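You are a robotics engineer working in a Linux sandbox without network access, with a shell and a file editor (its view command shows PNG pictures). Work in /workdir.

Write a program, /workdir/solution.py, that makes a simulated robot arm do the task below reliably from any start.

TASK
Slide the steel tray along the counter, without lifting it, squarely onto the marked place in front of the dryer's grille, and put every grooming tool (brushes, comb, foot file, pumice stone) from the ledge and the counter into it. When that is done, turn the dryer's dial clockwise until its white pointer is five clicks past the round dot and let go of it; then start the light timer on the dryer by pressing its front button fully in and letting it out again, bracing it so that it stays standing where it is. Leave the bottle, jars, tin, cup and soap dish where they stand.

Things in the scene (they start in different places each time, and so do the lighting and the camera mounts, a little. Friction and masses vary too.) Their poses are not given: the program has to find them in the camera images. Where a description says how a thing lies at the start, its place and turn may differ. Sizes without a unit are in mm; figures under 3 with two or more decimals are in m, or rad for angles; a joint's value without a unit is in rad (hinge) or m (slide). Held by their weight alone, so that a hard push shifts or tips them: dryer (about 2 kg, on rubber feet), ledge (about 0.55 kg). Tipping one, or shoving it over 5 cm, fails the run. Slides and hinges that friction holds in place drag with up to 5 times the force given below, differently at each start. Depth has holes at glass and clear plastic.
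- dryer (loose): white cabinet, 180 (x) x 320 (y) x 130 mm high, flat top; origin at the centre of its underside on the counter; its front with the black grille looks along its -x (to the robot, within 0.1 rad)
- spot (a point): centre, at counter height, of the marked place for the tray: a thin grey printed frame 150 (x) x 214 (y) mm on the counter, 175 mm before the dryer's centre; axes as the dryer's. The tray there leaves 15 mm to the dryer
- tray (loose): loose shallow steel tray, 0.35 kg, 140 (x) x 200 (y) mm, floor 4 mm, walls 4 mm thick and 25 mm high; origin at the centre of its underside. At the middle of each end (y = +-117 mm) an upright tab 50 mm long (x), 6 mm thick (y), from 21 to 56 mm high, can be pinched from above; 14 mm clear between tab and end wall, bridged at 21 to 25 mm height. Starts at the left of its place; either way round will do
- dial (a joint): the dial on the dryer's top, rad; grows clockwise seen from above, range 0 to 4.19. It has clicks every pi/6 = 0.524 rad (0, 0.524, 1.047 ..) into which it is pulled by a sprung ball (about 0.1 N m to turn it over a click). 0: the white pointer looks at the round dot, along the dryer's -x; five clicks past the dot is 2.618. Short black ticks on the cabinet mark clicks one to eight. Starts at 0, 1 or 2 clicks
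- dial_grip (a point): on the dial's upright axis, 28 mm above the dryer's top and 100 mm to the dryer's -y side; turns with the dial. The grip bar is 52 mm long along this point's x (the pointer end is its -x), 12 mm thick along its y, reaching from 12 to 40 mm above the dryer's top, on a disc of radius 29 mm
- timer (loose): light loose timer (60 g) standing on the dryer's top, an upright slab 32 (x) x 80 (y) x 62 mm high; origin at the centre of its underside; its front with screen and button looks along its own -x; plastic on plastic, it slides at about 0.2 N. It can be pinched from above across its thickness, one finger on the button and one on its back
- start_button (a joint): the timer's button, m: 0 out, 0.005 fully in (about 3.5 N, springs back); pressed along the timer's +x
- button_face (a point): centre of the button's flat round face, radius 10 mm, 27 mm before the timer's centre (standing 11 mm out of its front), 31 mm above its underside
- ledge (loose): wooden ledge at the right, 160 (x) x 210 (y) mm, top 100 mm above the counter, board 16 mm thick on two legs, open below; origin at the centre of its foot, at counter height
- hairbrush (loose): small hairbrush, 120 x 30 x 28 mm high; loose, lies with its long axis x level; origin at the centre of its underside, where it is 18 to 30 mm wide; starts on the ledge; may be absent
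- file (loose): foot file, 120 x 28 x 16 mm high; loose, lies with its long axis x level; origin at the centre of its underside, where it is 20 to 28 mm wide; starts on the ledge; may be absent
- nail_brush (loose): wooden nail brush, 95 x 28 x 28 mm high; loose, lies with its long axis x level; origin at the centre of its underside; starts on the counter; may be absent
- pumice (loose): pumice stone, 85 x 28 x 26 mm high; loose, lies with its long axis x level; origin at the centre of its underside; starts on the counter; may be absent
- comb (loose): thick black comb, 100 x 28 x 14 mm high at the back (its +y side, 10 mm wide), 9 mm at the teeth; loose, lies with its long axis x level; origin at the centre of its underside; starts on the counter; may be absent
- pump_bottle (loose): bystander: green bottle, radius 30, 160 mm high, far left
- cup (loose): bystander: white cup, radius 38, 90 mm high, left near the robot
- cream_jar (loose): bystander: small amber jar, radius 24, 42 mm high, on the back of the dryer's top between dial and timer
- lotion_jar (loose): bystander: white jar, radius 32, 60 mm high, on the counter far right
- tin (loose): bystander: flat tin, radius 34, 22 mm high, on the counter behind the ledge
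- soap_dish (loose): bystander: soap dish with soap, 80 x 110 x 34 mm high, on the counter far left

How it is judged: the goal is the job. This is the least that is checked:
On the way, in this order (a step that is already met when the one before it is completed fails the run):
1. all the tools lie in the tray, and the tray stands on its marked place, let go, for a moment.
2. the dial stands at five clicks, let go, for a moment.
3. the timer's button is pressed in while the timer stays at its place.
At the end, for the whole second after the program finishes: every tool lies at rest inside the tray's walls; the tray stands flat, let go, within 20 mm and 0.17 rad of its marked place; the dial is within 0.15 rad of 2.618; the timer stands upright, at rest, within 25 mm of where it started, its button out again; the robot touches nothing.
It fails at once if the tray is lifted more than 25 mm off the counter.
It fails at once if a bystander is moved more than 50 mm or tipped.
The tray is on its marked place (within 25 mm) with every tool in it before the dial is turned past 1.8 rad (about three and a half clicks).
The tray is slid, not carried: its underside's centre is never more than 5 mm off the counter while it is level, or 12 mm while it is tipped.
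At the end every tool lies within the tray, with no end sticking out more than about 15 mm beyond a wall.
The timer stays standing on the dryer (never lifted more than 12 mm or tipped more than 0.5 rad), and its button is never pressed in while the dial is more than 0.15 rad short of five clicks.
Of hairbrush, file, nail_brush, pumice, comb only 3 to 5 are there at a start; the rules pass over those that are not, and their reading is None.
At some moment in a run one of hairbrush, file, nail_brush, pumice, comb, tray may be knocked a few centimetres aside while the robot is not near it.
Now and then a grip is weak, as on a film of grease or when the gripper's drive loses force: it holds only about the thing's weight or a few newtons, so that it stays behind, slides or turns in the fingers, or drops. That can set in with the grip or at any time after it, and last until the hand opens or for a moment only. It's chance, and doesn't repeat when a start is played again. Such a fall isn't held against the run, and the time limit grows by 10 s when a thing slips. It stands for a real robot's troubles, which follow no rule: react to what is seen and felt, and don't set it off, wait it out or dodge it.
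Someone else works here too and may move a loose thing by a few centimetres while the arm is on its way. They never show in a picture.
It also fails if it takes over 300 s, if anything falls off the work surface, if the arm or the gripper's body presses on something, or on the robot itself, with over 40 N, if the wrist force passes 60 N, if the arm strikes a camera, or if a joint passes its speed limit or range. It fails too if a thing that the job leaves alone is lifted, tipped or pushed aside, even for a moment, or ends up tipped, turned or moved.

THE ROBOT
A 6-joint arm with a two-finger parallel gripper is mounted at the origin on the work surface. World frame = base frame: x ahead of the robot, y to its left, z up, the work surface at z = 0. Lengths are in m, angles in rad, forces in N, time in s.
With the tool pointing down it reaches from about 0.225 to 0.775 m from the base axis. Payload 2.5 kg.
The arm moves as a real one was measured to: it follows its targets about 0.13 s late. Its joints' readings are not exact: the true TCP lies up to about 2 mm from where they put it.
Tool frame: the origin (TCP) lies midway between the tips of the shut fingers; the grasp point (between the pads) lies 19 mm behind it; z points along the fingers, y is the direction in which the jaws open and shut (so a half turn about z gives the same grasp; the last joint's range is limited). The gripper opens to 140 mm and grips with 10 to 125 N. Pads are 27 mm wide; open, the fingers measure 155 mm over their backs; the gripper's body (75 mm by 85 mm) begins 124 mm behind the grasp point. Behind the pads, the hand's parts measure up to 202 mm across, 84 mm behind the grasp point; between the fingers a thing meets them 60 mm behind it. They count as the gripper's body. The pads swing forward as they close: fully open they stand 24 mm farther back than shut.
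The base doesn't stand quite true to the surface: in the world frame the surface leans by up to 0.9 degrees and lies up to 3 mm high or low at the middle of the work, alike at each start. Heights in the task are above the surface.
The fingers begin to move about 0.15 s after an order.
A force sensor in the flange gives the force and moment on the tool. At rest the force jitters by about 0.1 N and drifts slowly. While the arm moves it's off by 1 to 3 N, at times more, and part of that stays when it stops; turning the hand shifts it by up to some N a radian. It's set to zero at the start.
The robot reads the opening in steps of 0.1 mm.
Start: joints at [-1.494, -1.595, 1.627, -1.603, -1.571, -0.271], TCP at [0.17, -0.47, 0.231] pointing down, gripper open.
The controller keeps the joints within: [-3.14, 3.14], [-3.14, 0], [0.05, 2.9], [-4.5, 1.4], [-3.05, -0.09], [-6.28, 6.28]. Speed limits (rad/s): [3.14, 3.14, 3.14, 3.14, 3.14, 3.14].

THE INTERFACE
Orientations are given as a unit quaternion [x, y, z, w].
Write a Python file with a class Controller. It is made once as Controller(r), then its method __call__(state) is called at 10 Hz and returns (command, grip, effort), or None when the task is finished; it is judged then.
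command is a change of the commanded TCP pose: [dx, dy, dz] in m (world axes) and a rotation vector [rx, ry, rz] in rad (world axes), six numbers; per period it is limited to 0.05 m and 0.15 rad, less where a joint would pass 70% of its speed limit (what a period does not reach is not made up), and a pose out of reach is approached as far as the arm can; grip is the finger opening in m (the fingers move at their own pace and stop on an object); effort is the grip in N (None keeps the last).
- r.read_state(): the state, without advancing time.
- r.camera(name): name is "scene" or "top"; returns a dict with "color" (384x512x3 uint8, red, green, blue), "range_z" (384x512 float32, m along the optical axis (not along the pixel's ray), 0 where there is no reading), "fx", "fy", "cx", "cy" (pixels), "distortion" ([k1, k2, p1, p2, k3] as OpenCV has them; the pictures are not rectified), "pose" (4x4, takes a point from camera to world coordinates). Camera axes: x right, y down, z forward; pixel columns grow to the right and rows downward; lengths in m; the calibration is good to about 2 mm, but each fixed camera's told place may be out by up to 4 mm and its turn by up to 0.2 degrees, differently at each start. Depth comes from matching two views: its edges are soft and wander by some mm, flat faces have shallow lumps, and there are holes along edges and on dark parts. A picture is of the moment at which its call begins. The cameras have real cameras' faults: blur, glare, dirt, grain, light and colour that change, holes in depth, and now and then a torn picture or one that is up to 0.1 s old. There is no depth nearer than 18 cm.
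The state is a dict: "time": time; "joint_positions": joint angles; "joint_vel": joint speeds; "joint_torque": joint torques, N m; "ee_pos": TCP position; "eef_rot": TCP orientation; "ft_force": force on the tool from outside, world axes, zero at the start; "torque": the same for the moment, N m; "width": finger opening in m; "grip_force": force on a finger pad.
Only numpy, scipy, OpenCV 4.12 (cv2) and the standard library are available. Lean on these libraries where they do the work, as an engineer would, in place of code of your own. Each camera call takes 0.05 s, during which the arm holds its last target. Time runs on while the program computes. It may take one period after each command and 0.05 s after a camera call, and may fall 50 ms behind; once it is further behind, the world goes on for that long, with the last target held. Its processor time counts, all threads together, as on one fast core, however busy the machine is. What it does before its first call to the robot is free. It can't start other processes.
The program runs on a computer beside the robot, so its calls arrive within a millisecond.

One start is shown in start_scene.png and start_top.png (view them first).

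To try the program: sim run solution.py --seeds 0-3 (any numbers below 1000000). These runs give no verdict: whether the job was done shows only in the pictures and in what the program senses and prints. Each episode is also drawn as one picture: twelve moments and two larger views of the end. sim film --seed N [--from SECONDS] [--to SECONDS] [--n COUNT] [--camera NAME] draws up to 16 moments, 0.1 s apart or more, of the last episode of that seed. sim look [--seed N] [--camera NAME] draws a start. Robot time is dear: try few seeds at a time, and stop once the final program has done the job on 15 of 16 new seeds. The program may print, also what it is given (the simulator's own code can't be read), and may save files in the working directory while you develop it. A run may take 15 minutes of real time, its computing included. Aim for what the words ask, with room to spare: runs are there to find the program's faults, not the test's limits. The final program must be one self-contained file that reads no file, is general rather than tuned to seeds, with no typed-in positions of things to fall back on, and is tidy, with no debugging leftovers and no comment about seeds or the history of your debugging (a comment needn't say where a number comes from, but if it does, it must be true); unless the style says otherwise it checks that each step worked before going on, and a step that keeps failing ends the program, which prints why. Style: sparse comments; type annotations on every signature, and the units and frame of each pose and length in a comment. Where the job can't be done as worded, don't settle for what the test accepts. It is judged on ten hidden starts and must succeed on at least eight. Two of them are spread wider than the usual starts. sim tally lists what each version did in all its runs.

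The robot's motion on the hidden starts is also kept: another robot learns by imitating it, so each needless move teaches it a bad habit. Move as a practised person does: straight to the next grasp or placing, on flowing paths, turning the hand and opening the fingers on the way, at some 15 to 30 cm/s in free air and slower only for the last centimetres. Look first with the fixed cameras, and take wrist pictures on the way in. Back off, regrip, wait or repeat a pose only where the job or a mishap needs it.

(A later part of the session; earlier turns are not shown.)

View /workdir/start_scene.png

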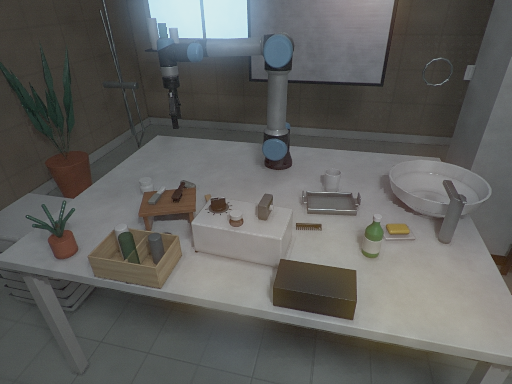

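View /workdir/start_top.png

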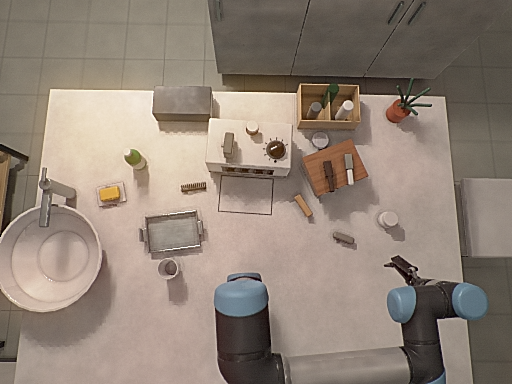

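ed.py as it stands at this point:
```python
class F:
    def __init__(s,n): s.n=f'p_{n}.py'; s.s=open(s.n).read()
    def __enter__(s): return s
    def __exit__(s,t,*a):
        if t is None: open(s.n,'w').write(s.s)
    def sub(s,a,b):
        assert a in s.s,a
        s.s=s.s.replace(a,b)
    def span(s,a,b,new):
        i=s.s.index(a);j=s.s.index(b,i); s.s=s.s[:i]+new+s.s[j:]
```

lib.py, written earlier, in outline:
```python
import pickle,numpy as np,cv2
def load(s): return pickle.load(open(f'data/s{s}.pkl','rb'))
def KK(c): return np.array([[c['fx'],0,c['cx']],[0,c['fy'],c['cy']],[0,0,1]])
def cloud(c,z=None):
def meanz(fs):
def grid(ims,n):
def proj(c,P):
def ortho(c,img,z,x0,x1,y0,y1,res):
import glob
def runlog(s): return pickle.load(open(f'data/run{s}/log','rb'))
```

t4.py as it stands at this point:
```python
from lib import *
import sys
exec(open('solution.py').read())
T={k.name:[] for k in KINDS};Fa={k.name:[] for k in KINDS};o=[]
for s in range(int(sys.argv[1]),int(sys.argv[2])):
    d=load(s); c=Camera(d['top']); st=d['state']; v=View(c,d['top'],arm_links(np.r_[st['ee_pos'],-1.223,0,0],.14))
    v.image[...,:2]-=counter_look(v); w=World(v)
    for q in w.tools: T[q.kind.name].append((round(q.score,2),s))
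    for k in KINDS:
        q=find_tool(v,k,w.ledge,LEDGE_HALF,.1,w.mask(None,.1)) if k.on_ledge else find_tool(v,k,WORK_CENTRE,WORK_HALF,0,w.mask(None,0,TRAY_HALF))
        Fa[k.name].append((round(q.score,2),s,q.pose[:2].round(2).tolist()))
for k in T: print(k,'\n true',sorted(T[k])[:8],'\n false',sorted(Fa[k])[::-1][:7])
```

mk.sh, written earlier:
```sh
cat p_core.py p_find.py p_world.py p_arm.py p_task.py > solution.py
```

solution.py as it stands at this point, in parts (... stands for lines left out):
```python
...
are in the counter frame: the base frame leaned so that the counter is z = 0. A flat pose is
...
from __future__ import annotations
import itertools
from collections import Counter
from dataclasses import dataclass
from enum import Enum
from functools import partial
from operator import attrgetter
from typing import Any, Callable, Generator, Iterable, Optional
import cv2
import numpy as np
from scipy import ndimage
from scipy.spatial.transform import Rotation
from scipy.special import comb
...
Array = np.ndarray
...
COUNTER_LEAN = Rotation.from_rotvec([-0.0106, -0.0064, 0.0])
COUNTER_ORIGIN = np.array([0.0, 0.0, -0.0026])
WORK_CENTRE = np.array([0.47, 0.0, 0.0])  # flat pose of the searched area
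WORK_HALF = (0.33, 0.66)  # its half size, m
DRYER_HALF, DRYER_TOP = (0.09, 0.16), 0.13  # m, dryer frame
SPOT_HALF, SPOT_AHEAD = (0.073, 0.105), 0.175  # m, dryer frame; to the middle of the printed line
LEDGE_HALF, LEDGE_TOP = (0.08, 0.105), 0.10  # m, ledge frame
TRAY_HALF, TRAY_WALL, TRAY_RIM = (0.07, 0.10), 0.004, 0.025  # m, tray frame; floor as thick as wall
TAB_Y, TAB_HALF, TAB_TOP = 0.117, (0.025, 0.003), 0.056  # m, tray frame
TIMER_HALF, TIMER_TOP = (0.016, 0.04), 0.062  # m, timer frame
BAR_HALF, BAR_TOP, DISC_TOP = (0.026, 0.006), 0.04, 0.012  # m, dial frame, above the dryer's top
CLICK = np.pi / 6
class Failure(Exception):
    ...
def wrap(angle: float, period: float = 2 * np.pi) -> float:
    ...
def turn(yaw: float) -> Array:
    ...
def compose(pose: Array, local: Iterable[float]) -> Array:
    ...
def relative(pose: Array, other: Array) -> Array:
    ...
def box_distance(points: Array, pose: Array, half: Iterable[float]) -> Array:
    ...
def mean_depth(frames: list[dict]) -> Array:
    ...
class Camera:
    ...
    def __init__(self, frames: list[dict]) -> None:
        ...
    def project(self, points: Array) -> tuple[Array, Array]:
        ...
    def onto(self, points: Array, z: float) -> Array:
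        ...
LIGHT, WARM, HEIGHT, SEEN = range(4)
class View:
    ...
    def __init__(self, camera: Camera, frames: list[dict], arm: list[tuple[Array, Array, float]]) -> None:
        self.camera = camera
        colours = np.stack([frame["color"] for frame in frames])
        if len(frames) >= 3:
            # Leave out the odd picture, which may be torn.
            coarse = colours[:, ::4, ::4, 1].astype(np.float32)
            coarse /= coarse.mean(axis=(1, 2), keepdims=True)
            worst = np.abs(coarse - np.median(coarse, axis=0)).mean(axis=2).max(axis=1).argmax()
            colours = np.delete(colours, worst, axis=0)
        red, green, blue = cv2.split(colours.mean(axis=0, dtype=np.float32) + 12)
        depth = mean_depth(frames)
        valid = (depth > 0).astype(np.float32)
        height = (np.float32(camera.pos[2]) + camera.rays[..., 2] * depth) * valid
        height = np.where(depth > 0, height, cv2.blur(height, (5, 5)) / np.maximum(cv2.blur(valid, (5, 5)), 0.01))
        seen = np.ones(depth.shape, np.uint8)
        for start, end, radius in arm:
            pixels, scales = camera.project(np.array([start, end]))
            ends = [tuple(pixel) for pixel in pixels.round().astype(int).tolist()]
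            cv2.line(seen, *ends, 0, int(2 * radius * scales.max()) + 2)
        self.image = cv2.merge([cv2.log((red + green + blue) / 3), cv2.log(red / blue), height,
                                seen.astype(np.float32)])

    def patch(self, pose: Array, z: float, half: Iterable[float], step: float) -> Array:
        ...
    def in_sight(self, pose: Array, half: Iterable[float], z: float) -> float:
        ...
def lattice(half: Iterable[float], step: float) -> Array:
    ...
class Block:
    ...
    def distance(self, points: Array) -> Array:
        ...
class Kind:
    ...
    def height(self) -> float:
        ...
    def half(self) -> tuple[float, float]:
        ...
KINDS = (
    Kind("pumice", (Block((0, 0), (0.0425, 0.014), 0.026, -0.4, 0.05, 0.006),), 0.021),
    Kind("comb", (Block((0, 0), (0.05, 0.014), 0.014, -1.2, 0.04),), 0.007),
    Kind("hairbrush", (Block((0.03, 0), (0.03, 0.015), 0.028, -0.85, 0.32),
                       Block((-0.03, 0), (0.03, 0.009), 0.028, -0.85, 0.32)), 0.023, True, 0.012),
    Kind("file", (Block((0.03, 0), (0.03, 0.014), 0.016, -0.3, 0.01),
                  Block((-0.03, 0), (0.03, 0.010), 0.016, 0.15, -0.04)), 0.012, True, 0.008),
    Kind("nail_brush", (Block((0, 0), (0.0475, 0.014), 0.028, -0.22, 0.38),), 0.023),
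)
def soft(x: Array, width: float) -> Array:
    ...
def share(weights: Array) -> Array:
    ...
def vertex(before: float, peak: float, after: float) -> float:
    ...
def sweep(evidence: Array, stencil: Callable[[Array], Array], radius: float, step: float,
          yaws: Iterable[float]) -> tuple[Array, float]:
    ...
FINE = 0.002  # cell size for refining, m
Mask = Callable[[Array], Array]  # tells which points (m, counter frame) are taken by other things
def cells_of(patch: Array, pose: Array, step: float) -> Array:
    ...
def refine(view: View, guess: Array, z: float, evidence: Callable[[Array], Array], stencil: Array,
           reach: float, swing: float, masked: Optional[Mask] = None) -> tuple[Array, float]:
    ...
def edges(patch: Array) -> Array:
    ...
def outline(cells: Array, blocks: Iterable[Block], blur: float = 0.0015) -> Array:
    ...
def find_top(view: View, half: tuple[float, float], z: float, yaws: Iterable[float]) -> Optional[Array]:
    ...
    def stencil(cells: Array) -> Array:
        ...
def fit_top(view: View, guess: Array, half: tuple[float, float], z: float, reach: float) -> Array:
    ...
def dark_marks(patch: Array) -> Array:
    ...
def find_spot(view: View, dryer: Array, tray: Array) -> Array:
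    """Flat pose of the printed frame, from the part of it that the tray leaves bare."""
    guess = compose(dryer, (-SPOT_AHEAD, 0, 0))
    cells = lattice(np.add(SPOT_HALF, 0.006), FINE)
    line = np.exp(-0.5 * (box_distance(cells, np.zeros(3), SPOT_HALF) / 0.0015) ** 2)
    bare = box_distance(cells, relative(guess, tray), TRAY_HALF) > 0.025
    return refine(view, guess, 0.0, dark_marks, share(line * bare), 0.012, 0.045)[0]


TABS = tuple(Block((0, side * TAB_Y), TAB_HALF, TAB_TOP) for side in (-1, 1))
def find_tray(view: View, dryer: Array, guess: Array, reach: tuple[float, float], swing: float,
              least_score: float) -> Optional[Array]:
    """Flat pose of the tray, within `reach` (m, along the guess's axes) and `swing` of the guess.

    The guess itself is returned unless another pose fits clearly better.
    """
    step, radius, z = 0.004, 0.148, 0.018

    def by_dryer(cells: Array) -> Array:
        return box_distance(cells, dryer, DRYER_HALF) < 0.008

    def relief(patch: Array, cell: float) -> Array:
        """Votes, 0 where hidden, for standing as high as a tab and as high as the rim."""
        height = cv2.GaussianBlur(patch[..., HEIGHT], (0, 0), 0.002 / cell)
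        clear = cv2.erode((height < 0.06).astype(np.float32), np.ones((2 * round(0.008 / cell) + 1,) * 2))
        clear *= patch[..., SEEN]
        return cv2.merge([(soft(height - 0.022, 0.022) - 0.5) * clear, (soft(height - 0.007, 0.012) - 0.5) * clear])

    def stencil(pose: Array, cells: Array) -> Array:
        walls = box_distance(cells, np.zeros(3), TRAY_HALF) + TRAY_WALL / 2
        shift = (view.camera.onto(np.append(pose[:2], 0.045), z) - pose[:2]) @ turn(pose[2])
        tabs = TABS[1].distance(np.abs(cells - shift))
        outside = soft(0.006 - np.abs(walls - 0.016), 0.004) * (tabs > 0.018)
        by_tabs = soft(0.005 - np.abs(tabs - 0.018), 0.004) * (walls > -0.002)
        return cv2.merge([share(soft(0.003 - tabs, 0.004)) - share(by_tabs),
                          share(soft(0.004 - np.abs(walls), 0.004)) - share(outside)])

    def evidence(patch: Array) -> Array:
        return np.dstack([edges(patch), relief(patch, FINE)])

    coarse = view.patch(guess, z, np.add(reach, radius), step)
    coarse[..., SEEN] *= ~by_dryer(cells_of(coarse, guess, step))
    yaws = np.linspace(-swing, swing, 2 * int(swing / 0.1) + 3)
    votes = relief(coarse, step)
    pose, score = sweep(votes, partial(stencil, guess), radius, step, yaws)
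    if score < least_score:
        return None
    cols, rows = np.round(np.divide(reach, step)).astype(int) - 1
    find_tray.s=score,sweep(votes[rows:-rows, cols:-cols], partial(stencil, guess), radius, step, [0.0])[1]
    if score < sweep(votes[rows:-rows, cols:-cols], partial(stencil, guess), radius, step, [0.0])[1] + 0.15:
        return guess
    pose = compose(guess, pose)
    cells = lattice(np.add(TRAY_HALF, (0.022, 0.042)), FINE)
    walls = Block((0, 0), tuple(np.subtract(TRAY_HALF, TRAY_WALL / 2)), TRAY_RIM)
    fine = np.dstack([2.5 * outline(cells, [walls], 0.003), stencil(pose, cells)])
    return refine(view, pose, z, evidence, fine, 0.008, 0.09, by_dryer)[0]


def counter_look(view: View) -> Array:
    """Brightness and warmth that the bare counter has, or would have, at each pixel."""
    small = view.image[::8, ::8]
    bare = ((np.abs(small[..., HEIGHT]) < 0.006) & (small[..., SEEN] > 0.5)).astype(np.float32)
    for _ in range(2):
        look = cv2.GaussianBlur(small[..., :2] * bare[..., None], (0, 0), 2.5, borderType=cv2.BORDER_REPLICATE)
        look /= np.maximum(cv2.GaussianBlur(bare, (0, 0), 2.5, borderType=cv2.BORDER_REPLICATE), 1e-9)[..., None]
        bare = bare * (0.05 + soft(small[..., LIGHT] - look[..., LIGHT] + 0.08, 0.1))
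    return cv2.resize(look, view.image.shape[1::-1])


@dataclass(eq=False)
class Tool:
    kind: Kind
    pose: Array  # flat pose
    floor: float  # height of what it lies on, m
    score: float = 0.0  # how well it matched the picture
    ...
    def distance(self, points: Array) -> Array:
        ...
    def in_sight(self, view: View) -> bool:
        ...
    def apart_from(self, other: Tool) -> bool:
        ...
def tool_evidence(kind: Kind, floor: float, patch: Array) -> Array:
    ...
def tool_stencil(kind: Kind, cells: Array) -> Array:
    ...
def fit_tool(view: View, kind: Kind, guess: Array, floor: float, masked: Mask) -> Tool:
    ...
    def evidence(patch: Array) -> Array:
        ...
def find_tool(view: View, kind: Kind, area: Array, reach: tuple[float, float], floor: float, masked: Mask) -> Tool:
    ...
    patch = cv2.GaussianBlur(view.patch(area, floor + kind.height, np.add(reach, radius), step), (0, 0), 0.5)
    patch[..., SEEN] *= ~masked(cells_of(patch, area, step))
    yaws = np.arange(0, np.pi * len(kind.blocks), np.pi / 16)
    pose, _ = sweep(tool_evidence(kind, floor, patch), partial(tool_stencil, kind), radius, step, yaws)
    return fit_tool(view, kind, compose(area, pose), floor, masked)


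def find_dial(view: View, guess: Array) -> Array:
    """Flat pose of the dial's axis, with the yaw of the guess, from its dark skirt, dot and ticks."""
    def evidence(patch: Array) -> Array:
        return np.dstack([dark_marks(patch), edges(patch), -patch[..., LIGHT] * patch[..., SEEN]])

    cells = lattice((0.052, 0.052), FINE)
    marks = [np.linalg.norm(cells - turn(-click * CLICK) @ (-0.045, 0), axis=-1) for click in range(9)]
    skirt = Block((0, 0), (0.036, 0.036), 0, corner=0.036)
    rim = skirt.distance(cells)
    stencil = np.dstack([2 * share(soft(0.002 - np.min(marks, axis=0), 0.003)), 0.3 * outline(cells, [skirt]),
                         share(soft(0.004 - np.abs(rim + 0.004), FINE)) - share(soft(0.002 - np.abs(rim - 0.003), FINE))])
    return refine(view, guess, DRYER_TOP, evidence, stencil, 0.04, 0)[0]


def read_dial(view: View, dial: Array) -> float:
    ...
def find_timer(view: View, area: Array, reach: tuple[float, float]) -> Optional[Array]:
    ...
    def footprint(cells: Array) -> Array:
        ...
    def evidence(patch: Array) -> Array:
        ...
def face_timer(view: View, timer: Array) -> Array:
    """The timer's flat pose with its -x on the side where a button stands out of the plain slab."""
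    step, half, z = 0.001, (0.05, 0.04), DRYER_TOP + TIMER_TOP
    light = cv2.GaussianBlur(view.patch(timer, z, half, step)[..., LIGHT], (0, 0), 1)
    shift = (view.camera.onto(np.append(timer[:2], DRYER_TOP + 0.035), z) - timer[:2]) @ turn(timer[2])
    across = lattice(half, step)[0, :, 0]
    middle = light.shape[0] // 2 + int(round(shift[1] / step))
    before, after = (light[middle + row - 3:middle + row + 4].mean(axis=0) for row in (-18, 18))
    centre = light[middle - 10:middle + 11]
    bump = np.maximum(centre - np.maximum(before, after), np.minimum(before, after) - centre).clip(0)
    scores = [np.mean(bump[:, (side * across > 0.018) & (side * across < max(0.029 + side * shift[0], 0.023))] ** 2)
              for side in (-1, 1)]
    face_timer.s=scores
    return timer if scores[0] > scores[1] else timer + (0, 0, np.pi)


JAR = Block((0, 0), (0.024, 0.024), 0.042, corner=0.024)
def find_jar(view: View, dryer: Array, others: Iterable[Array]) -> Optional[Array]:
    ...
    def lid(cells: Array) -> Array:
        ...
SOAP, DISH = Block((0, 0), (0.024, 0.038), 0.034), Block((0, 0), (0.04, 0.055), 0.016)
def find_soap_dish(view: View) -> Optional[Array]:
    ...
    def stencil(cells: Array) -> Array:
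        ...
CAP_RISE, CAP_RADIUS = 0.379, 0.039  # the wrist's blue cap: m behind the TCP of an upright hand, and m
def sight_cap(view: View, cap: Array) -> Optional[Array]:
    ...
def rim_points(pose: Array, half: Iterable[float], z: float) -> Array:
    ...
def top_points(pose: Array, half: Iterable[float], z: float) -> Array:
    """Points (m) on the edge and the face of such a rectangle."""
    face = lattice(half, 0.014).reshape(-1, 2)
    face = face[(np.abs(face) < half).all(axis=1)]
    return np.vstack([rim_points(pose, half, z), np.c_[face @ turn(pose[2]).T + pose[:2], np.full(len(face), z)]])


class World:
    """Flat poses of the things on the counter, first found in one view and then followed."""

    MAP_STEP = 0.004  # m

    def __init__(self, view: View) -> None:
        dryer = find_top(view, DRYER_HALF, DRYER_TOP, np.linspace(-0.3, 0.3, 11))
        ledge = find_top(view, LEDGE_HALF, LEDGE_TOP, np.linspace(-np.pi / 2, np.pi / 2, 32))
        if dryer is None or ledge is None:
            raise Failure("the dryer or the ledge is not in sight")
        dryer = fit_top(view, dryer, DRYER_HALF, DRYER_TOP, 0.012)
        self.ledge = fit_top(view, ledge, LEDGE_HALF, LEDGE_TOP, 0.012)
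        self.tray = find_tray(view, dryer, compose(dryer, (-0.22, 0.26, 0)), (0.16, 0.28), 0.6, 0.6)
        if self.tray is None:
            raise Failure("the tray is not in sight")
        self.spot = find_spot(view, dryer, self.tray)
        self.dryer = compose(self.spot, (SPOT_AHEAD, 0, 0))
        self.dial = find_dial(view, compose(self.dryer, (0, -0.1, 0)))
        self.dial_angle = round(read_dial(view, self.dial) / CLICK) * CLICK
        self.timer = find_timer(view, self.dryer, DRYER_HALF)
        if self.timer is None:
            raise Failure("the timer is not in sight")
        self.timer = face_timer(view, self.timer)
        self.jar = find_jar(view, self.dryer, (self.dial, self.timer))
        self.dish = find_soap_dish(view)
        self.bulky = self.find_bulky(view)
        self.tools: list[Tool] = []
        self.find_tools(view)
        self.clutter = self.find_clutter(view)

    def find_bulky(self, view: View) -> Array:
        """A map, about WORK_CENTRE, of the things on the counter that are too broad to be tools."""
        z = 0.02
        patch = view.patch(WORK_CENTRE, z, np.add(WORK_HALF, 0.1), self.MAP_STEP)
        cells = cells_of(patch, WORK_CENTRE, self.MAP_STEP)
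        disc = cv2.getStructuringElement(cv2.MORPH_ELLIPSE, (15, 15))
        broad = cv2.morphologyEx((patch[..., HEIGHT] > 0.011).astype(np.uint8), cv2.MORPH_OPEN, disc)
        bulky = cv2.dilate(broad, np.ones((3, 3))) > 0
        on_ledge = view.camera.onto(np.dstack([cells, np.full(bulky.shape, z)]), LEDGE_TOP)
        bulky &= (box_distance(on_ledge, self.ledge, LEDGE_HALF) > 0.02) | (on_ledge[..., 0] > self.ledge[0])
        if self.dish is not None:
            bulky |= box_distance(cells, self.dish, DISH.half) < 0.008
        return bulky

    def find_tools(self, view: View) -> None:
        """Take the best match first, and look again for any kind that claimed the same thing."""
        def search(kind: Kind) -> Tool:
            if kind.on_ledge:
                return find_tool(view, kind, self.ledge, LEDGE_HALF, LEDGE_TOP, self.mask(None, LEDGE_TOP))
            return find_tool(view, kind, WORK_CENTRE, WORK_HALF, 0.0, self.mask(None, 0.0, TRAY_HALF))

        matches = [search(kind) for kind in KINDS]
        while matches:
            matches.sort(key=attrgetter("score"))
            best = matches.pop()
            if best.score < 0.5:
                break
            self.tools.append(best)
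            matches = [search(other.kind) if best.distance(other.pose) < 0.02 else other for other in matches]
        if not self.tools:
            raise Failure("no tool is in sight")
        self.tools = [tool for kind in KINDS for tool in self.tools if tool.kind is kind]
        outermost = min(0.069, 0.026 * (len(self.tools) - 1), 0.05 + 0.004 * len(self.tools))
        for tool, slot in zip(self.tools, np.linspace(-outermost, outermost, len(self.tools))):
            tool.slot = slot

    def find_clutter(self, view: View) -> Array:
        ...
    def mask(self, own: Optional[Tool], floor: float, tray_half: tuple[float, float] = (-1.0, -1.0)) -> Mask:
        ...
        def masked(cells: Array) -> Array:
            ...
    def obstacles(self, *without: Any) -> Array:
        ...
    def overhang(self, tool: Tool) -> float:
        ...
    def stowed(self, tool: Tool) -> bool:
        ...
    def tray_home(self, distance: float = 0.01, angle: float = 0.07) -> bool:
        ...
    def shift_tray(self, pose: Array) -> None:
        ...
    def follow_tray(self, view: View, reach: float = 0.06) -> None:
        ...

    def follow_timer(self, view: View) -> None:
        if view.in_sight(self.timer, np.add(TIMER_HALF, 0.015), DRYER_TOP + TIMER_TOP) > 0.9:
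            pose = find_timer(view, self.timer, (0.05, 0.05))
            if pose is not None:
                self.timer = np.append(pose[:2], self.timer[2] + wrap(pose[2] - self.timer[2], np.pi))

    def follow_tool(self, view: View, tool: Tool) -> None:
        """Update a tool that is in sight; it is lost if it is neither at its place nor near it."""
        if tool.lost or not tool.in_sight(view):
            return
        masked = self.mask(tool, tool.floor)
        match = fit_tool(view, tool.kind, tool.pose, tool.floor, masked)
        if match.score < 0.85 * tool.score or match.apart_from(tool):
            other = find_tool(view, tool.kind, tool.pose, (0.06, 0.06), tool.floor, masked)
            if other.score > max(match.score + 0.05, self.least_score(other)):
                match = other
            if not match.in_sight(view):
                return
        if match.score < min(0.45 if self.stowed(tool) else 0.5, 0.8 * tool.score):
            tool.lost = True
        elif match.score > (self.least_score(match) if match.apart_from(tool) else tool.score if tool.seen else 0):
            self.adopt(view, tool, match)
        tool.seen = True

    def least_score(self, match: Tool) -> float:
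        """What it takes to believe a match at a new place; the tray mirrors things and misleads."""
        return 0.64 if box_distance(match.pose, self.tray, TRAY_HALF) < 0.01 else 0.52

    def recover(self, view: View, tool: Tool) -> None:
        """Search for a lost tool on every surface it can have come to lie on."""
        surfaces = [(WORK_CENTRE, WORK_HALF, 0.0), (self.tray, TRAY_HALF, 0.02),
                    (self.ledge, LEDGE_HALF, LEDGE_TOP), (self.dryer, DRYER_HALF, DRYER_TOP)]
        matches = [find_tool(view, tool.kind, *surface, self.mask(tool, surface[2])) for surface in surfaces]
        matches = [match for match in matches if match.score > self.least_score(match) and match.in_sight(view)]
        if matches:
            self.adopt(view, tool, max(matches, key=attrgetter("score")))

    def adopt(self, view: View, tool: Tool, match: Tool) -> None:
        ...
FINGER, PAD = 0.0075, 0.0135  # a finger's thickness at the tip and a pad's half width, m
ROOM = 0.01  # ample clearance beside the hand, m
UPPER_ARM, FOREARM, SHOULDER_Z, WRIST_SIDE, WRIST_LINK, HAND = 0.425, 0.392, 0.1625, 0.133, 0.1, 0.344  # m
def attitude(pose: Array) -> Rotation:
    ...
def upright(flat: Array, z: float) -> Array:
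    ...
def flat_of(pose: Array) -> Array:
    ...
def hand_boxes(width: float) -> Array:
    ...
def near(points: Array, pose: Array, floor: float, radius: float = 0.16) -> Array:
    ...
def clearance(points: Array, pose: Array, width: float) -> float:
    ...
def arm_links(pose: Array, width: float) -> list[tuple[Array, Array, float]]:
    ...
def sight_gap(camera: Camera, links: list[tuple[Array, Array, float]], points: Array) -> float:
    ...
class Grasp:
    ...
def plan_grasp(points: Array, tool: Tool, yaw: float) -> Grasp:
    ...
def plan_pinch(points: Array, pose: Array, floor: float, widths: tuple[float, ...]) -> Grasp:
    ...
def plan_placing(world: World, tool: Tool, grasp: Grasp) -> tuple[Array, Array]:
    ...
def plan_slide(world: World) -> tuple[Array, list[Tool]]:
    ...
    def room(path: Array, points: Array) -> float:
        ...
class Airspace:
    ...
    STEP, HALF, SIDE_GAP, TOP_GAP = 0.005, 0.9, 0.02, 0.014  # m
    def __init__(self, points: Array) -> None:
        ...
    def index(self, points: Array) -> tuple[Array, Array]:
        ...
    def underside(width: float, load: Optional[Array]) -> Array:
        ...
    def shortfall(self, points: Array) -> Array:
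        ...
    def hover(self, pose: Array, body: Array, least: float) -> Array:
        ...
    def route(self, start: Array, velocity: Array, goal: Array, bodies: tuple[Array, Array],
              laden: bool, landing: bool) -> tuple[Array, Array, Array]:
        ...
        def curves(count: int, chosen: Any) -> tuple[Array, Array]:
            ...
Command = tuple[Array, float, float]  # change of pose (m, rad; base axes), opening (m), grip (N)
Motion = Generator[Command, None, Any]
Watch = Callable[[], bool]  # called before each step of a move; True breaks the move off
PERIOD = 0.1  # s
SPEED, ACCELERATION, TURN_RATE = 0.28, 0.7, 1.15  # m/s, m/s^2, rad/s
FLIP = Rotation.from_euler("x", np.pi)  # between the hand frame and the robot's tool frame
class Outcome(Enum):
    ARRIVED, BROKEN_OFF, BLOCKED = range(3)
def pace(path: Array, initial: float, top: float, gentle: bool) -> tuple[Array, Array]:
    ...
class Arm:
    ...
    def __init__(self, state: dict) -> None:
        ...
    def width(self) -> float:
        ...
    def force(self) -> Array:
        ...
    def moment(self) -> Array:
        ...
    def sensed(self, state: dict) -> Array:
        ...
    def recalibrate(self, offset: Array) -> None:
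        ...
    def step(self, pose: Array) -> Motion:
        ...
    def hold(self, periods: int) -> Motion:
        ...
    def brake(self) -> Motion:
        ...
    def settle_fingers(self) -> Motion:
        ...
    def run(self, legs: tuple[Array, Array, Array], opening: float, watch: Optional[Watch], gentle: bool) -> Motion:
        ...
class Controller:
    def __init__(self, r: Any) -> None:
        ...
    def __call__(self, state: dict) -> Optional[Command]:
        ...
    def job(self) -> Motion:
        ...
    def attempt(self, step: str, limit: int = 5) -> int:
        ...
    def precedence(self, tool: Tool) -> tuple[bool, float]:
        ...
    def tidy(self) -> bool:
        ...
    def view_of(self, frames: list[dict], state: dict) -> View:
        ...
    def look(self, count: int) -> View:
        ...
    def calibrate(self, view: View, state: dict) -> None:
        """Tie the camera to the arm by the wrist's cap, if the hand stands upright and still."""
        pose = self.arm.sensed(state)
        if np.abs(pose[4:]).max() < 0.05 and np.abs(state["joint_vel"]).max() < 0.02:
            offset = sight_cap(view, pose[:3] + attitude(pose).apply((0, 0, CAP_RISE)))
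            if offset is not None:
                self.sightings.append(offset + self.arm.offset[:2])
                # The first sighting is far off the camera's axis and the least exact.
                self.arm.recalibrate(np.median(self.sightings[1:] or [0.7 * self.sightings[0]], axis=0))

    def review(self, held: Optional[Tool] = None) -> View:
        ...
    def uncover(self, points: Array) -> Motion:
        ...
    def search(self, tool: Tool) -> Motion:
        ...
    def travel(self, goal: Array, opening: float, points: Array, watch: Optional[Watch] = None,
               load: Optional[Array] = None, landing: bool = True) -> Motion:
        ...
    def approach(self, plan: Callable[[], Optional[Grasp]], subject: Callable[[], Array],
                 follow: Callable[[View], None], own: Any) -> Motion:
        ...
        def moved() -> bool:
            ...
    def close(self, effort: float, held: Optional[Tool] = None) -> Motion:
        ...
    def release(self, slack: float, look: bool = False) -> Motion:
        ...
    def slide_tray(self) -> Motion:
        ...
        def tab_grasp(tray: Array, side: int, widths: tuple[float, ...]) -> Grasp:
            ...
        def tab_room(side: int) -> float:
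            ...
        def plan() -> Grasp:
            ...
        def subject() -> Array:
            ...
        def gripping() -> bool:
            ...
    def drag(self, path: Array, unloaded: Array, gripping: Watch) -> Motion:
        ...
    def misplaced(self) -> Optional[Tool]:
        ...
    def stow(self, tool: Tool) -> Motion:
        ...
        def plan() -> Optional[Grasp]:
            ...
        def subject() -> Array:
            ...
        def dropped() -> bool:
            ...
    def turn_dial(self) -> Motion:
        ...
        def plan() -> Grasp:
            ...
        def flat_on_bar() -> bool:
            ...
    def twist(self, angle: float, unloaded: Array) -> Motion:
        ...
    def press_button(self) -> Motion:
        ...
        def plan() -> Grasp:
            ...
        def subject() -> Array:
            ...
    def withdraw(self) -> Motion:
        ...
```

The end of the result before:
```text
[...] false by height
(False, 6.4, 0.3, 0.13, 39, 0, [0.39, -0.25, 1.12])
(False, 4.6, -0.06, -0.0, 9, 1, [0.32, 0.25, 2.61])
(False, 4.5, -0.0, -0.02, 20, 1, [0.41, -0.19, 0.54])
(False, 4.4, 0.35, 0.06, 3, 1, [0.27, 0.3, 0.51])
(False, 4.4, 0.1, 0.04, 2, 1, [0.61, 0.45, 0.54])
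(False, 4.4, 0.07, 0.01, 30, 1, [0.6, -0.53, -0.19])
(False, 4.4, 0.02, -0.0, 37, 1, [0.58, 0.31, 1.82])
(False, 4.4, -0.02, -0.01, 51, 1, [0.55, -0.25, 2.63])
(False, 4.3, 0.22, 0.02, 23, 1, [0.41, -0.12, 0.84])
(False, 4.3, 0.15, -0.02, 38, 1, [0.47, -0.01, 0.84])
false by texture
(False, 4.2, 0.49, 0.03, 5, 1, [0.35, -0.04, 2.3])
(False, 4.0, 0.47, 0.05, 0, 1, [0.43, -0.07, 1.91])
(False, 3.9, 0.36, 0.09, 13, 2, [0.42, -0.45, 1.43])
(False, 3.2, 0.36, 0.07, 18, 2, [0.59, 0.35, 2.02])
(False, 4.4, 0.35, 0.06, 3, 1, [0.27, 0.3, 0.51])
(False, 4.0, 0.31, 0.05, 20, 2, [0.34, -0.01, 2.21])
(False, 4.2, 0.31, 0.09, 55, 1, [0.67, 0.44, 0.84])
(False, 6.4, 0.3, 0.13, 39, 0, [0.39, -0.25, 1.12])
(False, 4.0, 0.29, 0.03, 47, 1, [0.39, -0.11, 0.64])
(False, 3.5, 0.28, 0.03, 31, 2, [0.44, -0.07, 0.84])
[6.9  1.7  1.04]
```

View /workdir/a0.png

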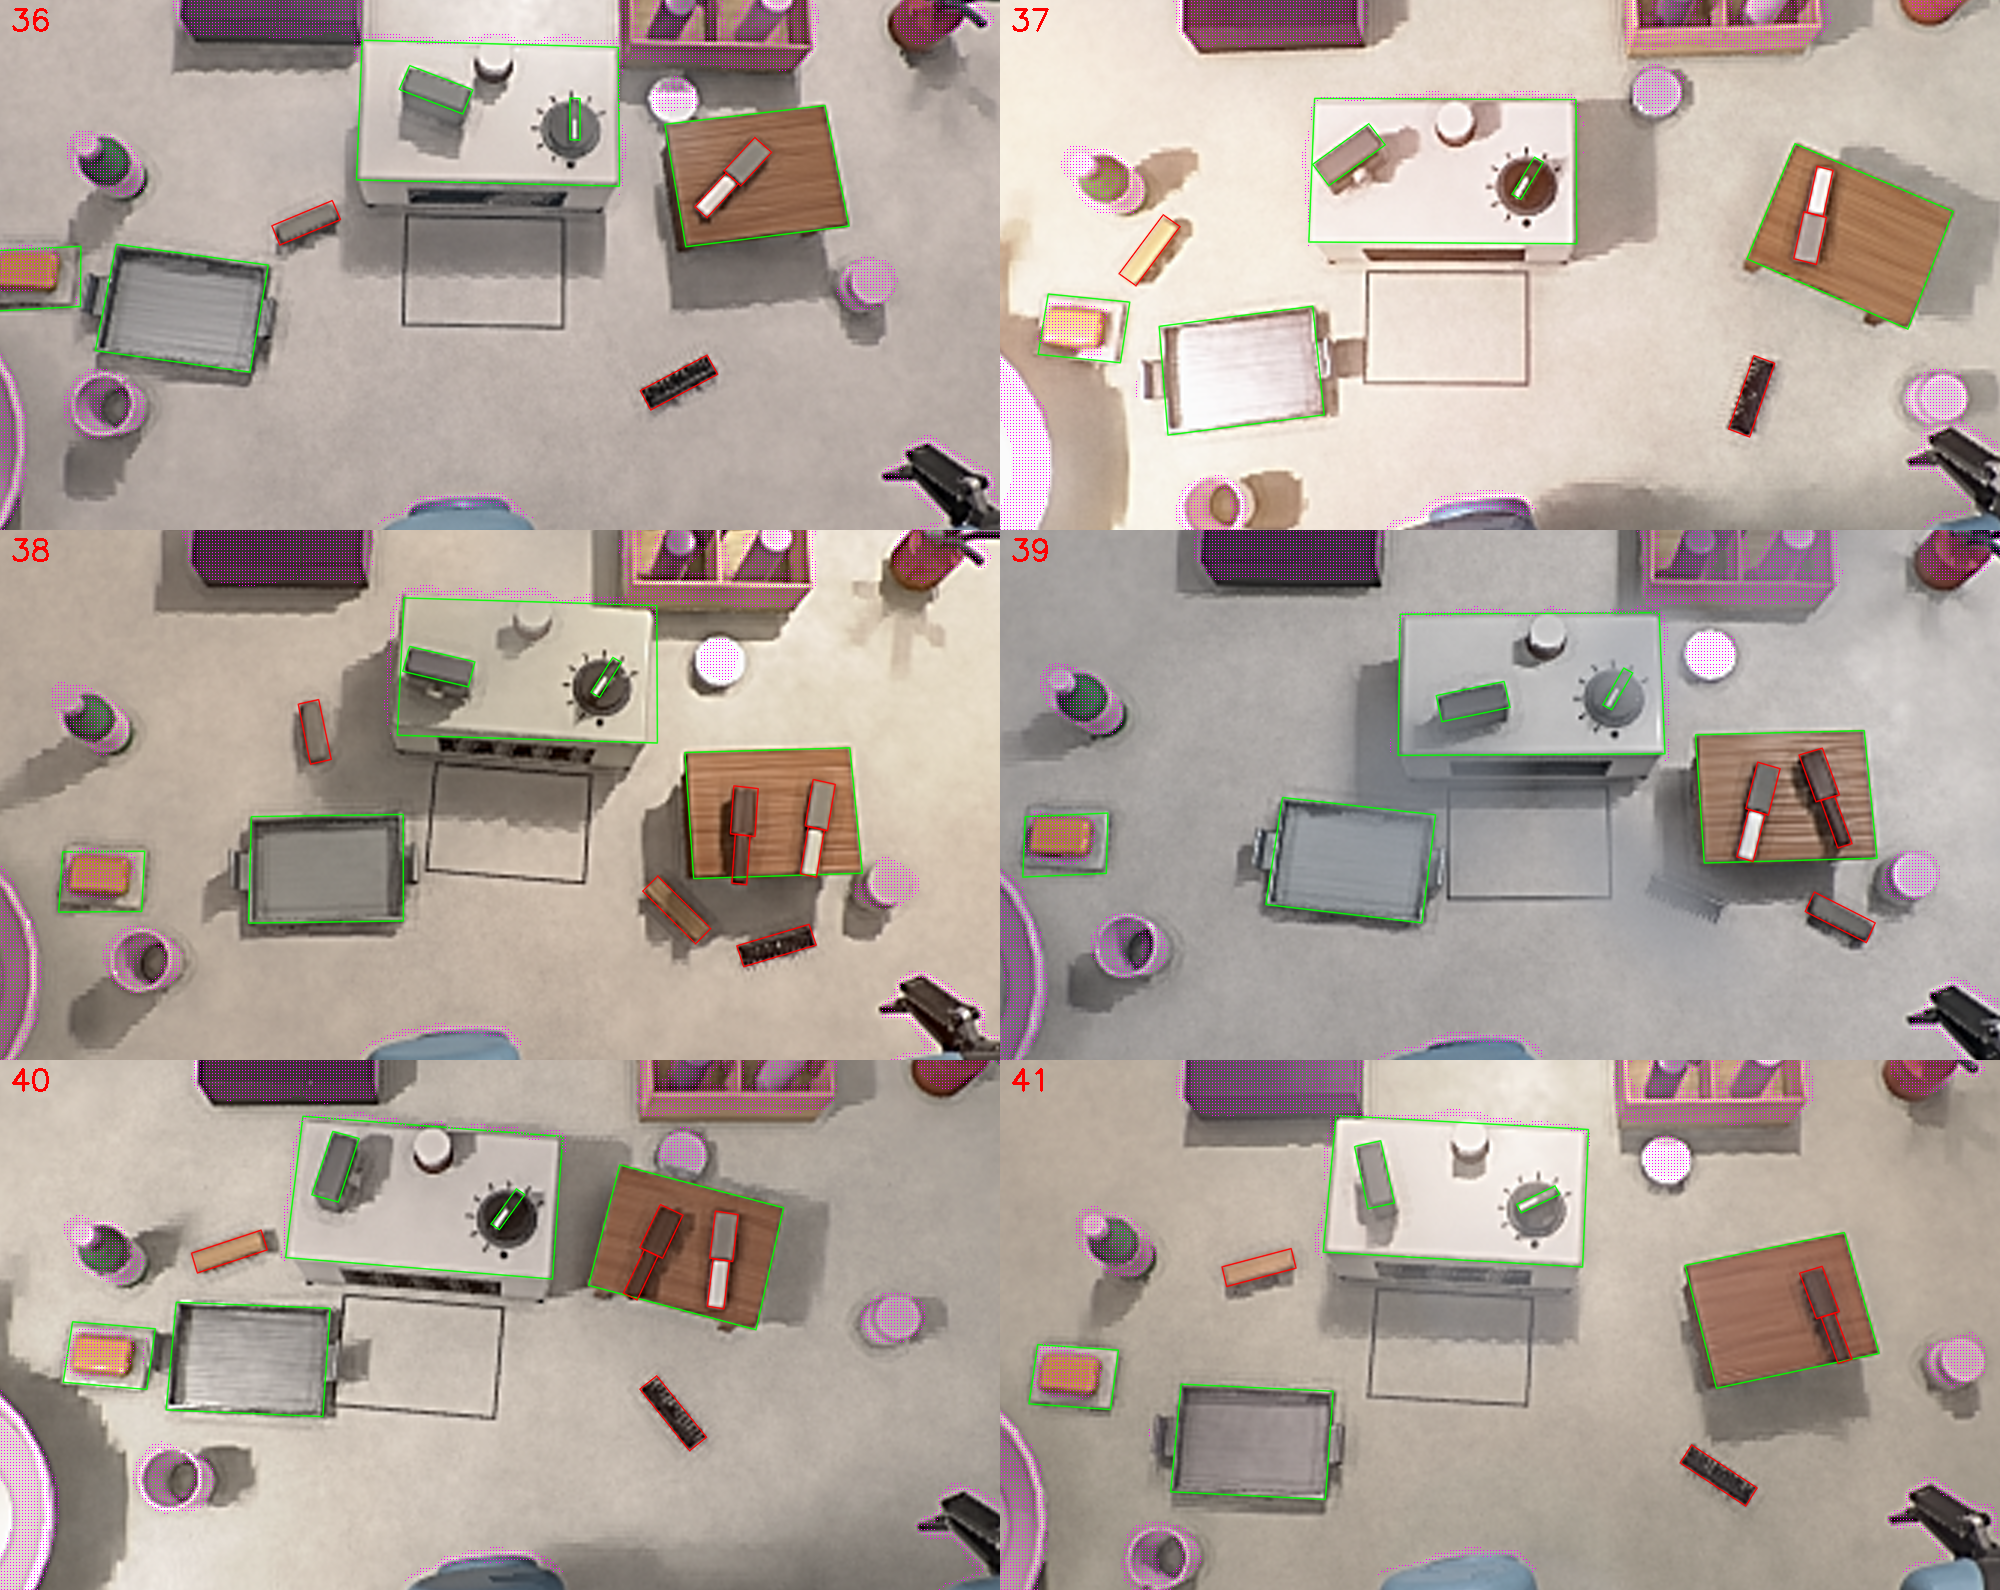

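```bash
cd /workdir; python3 - <<'E'
from ed import F
with F('core') as f:
    f.sub('''        height = np.where(depth > 0, height, cv2.blur(height, (5, 5)) / np.maximum(cv2.blur(valid, (5, 5)), 0.01))
        seen = np.ones(depth.shape, np.uint8)
''','''        nearby = cv2.blur(valid, (5, 5))
        height = np.where(depth > 0, height, cv2.blur(height, (5, 5)) / np.maximum(nearby, 0.01))
        # Glare can punch large holes in a single picture's depth.
        seen = ((nearby > 0.01) | (len(frames) > 1)).astype(np.uint8)
''')
with F('find') as f:
    f.span("    guess = compose(dryer, (-SPOT_AHEAD","TABS =",'''    spot = compose(dryer, (-SPOT_AHEAD, 0, 0))
    cells = lattice(np.add(SPOT_HALF, 0.008), FINE)
    bare = box_distance(cells, relative(spot, tray), TRAY_HALF) > 0.03
    for blur, reach, swing in ((0.0025, 0.024, 0.12), (0.0015, 0.006, 0.03)):
        line = np.exp(-0.5 * (box_distance(cells, np.zeros(3), SPOT_HALF) / blur) ** 2)
        spot = refine(view, spot, 0.0, dark_marks, share(line * bare), reach, swing)[0]
    return spot


''')
    f.sub("    face_timer.s=scores\n","")
    f.span("    find_tray.s=","    if score < sweep","")
    f.sub('''def find_dial(''','''def find_veiled_tool(view: View, kind: Kind, area: Array, reach: tuple[float, float], floor: float,
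                     masked: Mask) -> Optional[Tool]:
    """A tool whose colours dirt or glare has washed out, by its ridge in the depth; arguments as in find_tool."""
    step, radius, z = 0.004, kind.half[0] + 0.018, floor + kind.height
    patch = view.patch(area, z, np.add(reach, radius), step)
    height = patch[..., HEIGHT] - floor
    smooth = cv2.GaussianBlur(height, (0, 0), 1)
    free = ~masked(cells_of(patch, area, step)) & (patch[..., SEEN] > 0.5)
    free = cv2.erode((free & (smooth > -0.012) & (smooth < kind.relief + 0.011)).astype(np.float32), np.ones((7, 7)))
    base = cv2.GaussianBlur(height * free, (0, 0), 12) / np.maximum(cv2.GaussianBlur(free, (0, 0), 12), 0.001)

    def stencil(cells: Array) -> Array:
        distance = np.min([block.distance(cells) for block in kind.blocks], axis=0)
        return share(soft(-distance - 0.003, 0.008)) - share(soft(0.006 - np.abs(distance - 0.012), 0.004))

    def evidence(patch: Array) -> Array:
        return np.dstack([edges(patch), patch[..., HEIGHT] * 100])

    pose, ridge = sweep((height - base) * free, stencil, radius, step, np.arange(0, np.pi * len(kind.blocks), np.pi / 16))
    half = np.add(kind.half, 0.018)
    cells = lattice(half, FINE)
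    pose = refine(view, compose(area, pose), z, evidence, np.dstack([outline(cells, kind.blocks), stencil(cells)]), 0.008, 0.25)[0]
    # What is left of a black tool's darkness helps to tell its low ridge from a lump in the depth.
    darkness = -(view.patch(pose, z, half, FINE)[..., LIGHT] * stencil(cells)).sum() * (kind.blocks[0].light < -1)
    find_veiled_tool.s=ridge + 0.01 * np.clip(darkness, 0, 0.15),pose
    return Tool(kind, pose, floor) if ridge + 0.01 * np.clip(darkness, 0, 0.15) > 0.0018 + 0.58 * kind.relief else None


def find_dial(''')
    f.sub("# how well it matched the picture","# how well it matched the picture; 0 if it never did")
with F('world') as f:
    f.sub('''        dryer = fit_top(view, dryer, DRYER_HALF, DRYER_TOP, 0.012)
''','')
    f.sub('''        broad = cv2.morphologyEx((patch[..., HEIGHT] > 0.011).astype(np.uint8), cv2.MORPH_OPEN, disc)
''','''        raised = (patch[..., HEIGHT] > 0.011) | ndimage.binary_fill_holes(patch[..., HEIGHT] > 0.03)
        broad = cv2.morphologyEx(raised.astype(np.uint8), cv2.MORPH_OPEN, disc)
''')
    f.span("        def search(kind","        while matches",'''        def where(kind: Kind) -> tuple[Array, tuple[float, float], float, Mask]:
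            if kind.on_ledge:
                return self.ledge, LEDGE_HALF, LEDGE_TOP, self.mask(None, LEDGE_TOP)
            return WORK_CENTRE, TOOL_REACH, 0.0, self.mask(None, 0.0, TRAY_HALF)

        def search(kind: Kind) -> Tool:
            return find_tool(view, kind, *where(kind))

        matches = [search(kind) for kind in KINDS]
''')
    f.sub("best.score < 0.5:","best.score < 0.55:")
    f.sub('''        if not self.tools:''','''        for kind in sorted(set(KINDS) - {tool.kind for tool in self.tools}, key=attrgetter("relief"), reverse=True):
            self.tools += filter(None, [find_veiled_tool(view, kind, *where(kind))])
        if not self.tools:''')
    f.span("    def follow_tool","    def least_score",'''    def follow_tool(self, view: View, tool: Tool) -> None:
        """Update a tool that is in sight.

        One that is neither at its place nor near it is lost, unless it was laid in the tray, where a
        poor match is common.
        """
        if tool.lost or not tool.in_sight(view):
            return
        stowed = self.stowed(tool)
        match = fit_tool(view, tool.kind, tool.pose, tool.floor, self.mask(tool, tool.floor))
        if match.score < 0.85 * max(tool.score, 0.6) or match.apart_from(tool):
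            reach = (0.06, 0.06) if tool.seen else (0.1, 0.1)
            for floor in (tool.floor,) if tool.seen else (tool.floor, HEAP):
                other = find_tool(view, tool.kind, tool.pose, reach, floor, self.mask(tool, floor))
                if other.score > max(match.score + 0.05, self.least_score(other)):
                    match = other
            if not match.in_sight(view):
                return
        if match.score > (self.least_score(match) if match.apart_from(tool) else max(tool.score * tool.seen, 0.5)):
            self.adopt(view, tool, match)
        tool.lost = not stowed and match.score < min(0.5, 0.8 * tool.score)
        tool.seen = True

''')
    f.sub("(self.tray, TRAY_HALF, 0.02),","(self.tray, TRAY_HALF, HEAP),")
    f.sub('''        if matches:
            self.adopt(view, tool, max(matches, key=attrgetter("score")))
''','''        if not matches:
            floor = LEDGE_TOP if box_distance(tool.pose, self.ledge, LEDGE_HALF) < 0 and tool.floor > 0.05 else 0.0
            veiled = find_veiled_tool(view, tool.kind, tool.pose, (0.1, 0.1), floor, self.mask(tool, floor, TRAY_HALF))
            matches = [veiled] if veiled else []
        if matches:
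            self.adopt(view, tool, max(matches, key=attrgetter("score")))
''')
    f.sub('''class World:''','''HEAP = 0.02  # about how high a tool lies that has landed on others or on the tray's wall, m
TOOL_REACH = (0.27, 0.56)  # how far from WORK_CENTRE tools are looked for at first, m


class World:''')
with F('task') as f:
    f.sub("[0.7 * self.sightings[0]]","[0.7 * self.sightings[0].clip(-0.005, 0.005)]")
E
sh mk.sh; cat > t4.py <<'E'
from lib import *
import sys,time
exec(open('solution.py').read())
T={k.name:[] for k in KINDS};Fa={k.name:[] for k in KINDS};V={k.name:[] for k in KINDS};VT={k.name:[] for k in KINDS};o=[]
for s in range(int(sys.argv[1]),int(sys.argv[2])):
    d=load(s); c=Camera(d['top']); st=d['state']; v=View(c,d['top'],arm_links(np.r_[st['ee_pos'],-1.223,0,0],.14))
    v.image[...,:2]-=counter_look(v); w=World(v)
    e=relative(w.dryer,w.dial)[:2]*1000+[20,100]
    if abs(e).max()>1.5: print(s,'dial',e.round(1))
    for q in w.tools: T[q.kind.name].append((round(q.score,2),s))
    for k in KINDS:
        a=lambda own:(w.ledge,LEDGE_HALF,.1,w.mask(own,.1)) if k.on_ledge else (WORK_CENTRE,TOOL_REACH,0,w.mask(own,0,TRAY_HALF))
        q=find_tool(v,k,*a(None)); Fa[k.name].append((round(q.score,2),s,q.pose[:2].round(2).tolist()))
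        find_veiled_tool(v,k,*a(None)); V[k.name].append((round(float(find_veiled_tool.s[0])*1000,1),s))
        for q in w.tools:
            if q.kind is k: find_veiled_tool(v,k,*a(q)); VT[k.name].append((round(float(find_veiled_tool.s[0])*1000,1),s,int(1000*np.hypot(*(find_veiled_tool.s[1]-q.pose)[:2]))))
for k in KINDS: n=k.name;print(n,'\n true',sorted(T[n])[:5],'\n false',sorted(Fa[n])[::-1][:4],'\n ridge thr',1.8+580*k.relief,'false',sorted(V[n])[::-1][:4],'true',sorted(VT[n])[:6],np.median(VT[n],0))
E
python3 t4.py 0 56
cat > v0.py <<'E'
from lib import *
exec(open('solution.py').read())
A=[];B=[]
for s in (0,1,2,3,4,5,9,10,17,23):
    V=runviews(s);c=Camera(V[0][1]);a=[];b=[]
    for st,fr,pose,*_ in V[1:]:
        if len(fr)<3: continue
        p=Arm(st).pose
        if abs(p[4:]).max()>.05: continue
        v=View(c,fr,[]);v.image[...,:2]-=counter_look(v);cap=p[:3]+attitude(p).apply((0,0,CAP_RISE));o=sight_cap(v,cap)
        if o is not None: a.append((cap[:2]-c.pos[:2])/(c.pos[2]-cap[2]));b.append(o)
    A+=list(a-np.mean(a,0));B+=list(b-np.mean(b,0))
A,B=np.array(A),np.array(B);print((A*B).sum(0)/(A*A).sum(0),B.std(0))
E
python3 v0.py
```

```text
29 dial [-1.6 -3.8]
39 dial [-1.5 -1.8]
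pumice 
 true [(0.75, 25), (0.77, 42), (0.78, 3), (0.79, 55), (0.8, 44)] 
 false [(0.44, 41, [0.46, -0.29]), (0.44, 9, [0.72, -0.26]), (0.43, 19, [0.5, -0.44]), (0.43, 16, [0.7, -0.25])] 
 ridge thr 13.980000000000002 false [(13.6, 23), (12.9, 38), (12.8, 16), (12.5, 9)] true [(16.3, 25, 1), (16.5, 27, 0), (16.5, 36, 0), (16.7, 34, 0), (17.1, 26, 0), (17.1, 28, 0)] [19.1 27.   0. ]
comb 
 true [(0.0, 23), (0.0, 39), (0.74, 11), (0.77, 47), (0.83, 1)] 
 false [(0.43, 38, [0.4, -0.41]), (0.42, 15, [0.32, -0.29]), (0.41, 19, [0.54, -0.28]), (0.39, 23, [0.46, -0.37])] 
 ridge thr 5.86 false [(5.3, 55), (5.1, 41), (5.0, 5), (4.6, 20)] true [(4.3, 1, 651), (6.2, 16, 0), (6.6, 49, 0), (6.7, 11, 0), (6.9, 50, 0), (7.1, 40, 0)] [ 8.4 24.   0. ]
hairbrush 
 true [(0.71, 11), (0.73, 28), (0.78, 53), (0.79, 13), (0.79, 41)] 
 false [(0.4, 16, [0.49, -0.33]), (0.4, 12, [0.56, -0.39]), (0.39, 52, [0.6, -0.31]), (0.39, 26, [0.44, -0.52])] 
 ridge thr 15.14 false [(2.4, 37), (2.4, 17), (2.4, 13), (2.4, 4)] true [(15.2, 18, 7), (15.4, 29, 5), (16.0, 26, 5), (16.6, 41, 2), (16.7, 0, 2), (16.8, 55, 7)] [17.9 26.   4. ]
file 
 true [(0.93, 53), (0.95, 25), (0.95, 45), (0.96, 20), (0.97, 27)] 
 false [(0.45, 52, [0.6, -0.31]), (0.41, 34, [0.52, -0.25]), (0.4, 30, [0.48, -0.23]), (0.4, 12, [0.56, -0.39])] 
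 ridge thr 8.76 false [(2.6, 13), (2.4, 55), (2.4, 17), (2.3, 37)] true [(8.2, 53, 2), (8.9, 42, 4), (9.0, 25, 3), (9.1, 12, 1), (9.1, 23, 1), (9.1, 44, 2)] [10.3 28.   2. ]
nail_brush 
 true [(0.69, 9), (0.7, 11), (0.81, 38), (0.83, 41), (0.85, 37)] 
 false [(0.46, 20, [0.57, 0.29]), (0.43, 49, [0.3, -0.36]), (0.42, 37, [0.32, -0.33]), (0.41, 24, [0.56, 0.38])] 
 ridge thr 15.14 false [(12.2, 23), (11.8, 38), (11.4, 16), (11.0, 7)] true [(11.3, 9, 29), (18.9, 50, 0), (19.2, 13, 0), (19.3, 8, 0), (19.3, 19, 0), (19.9, 11, 1)] [20.9 24.5  0. ]
[ 0.00300938 -0.00082171] [0.00090708 0.00099149]
```

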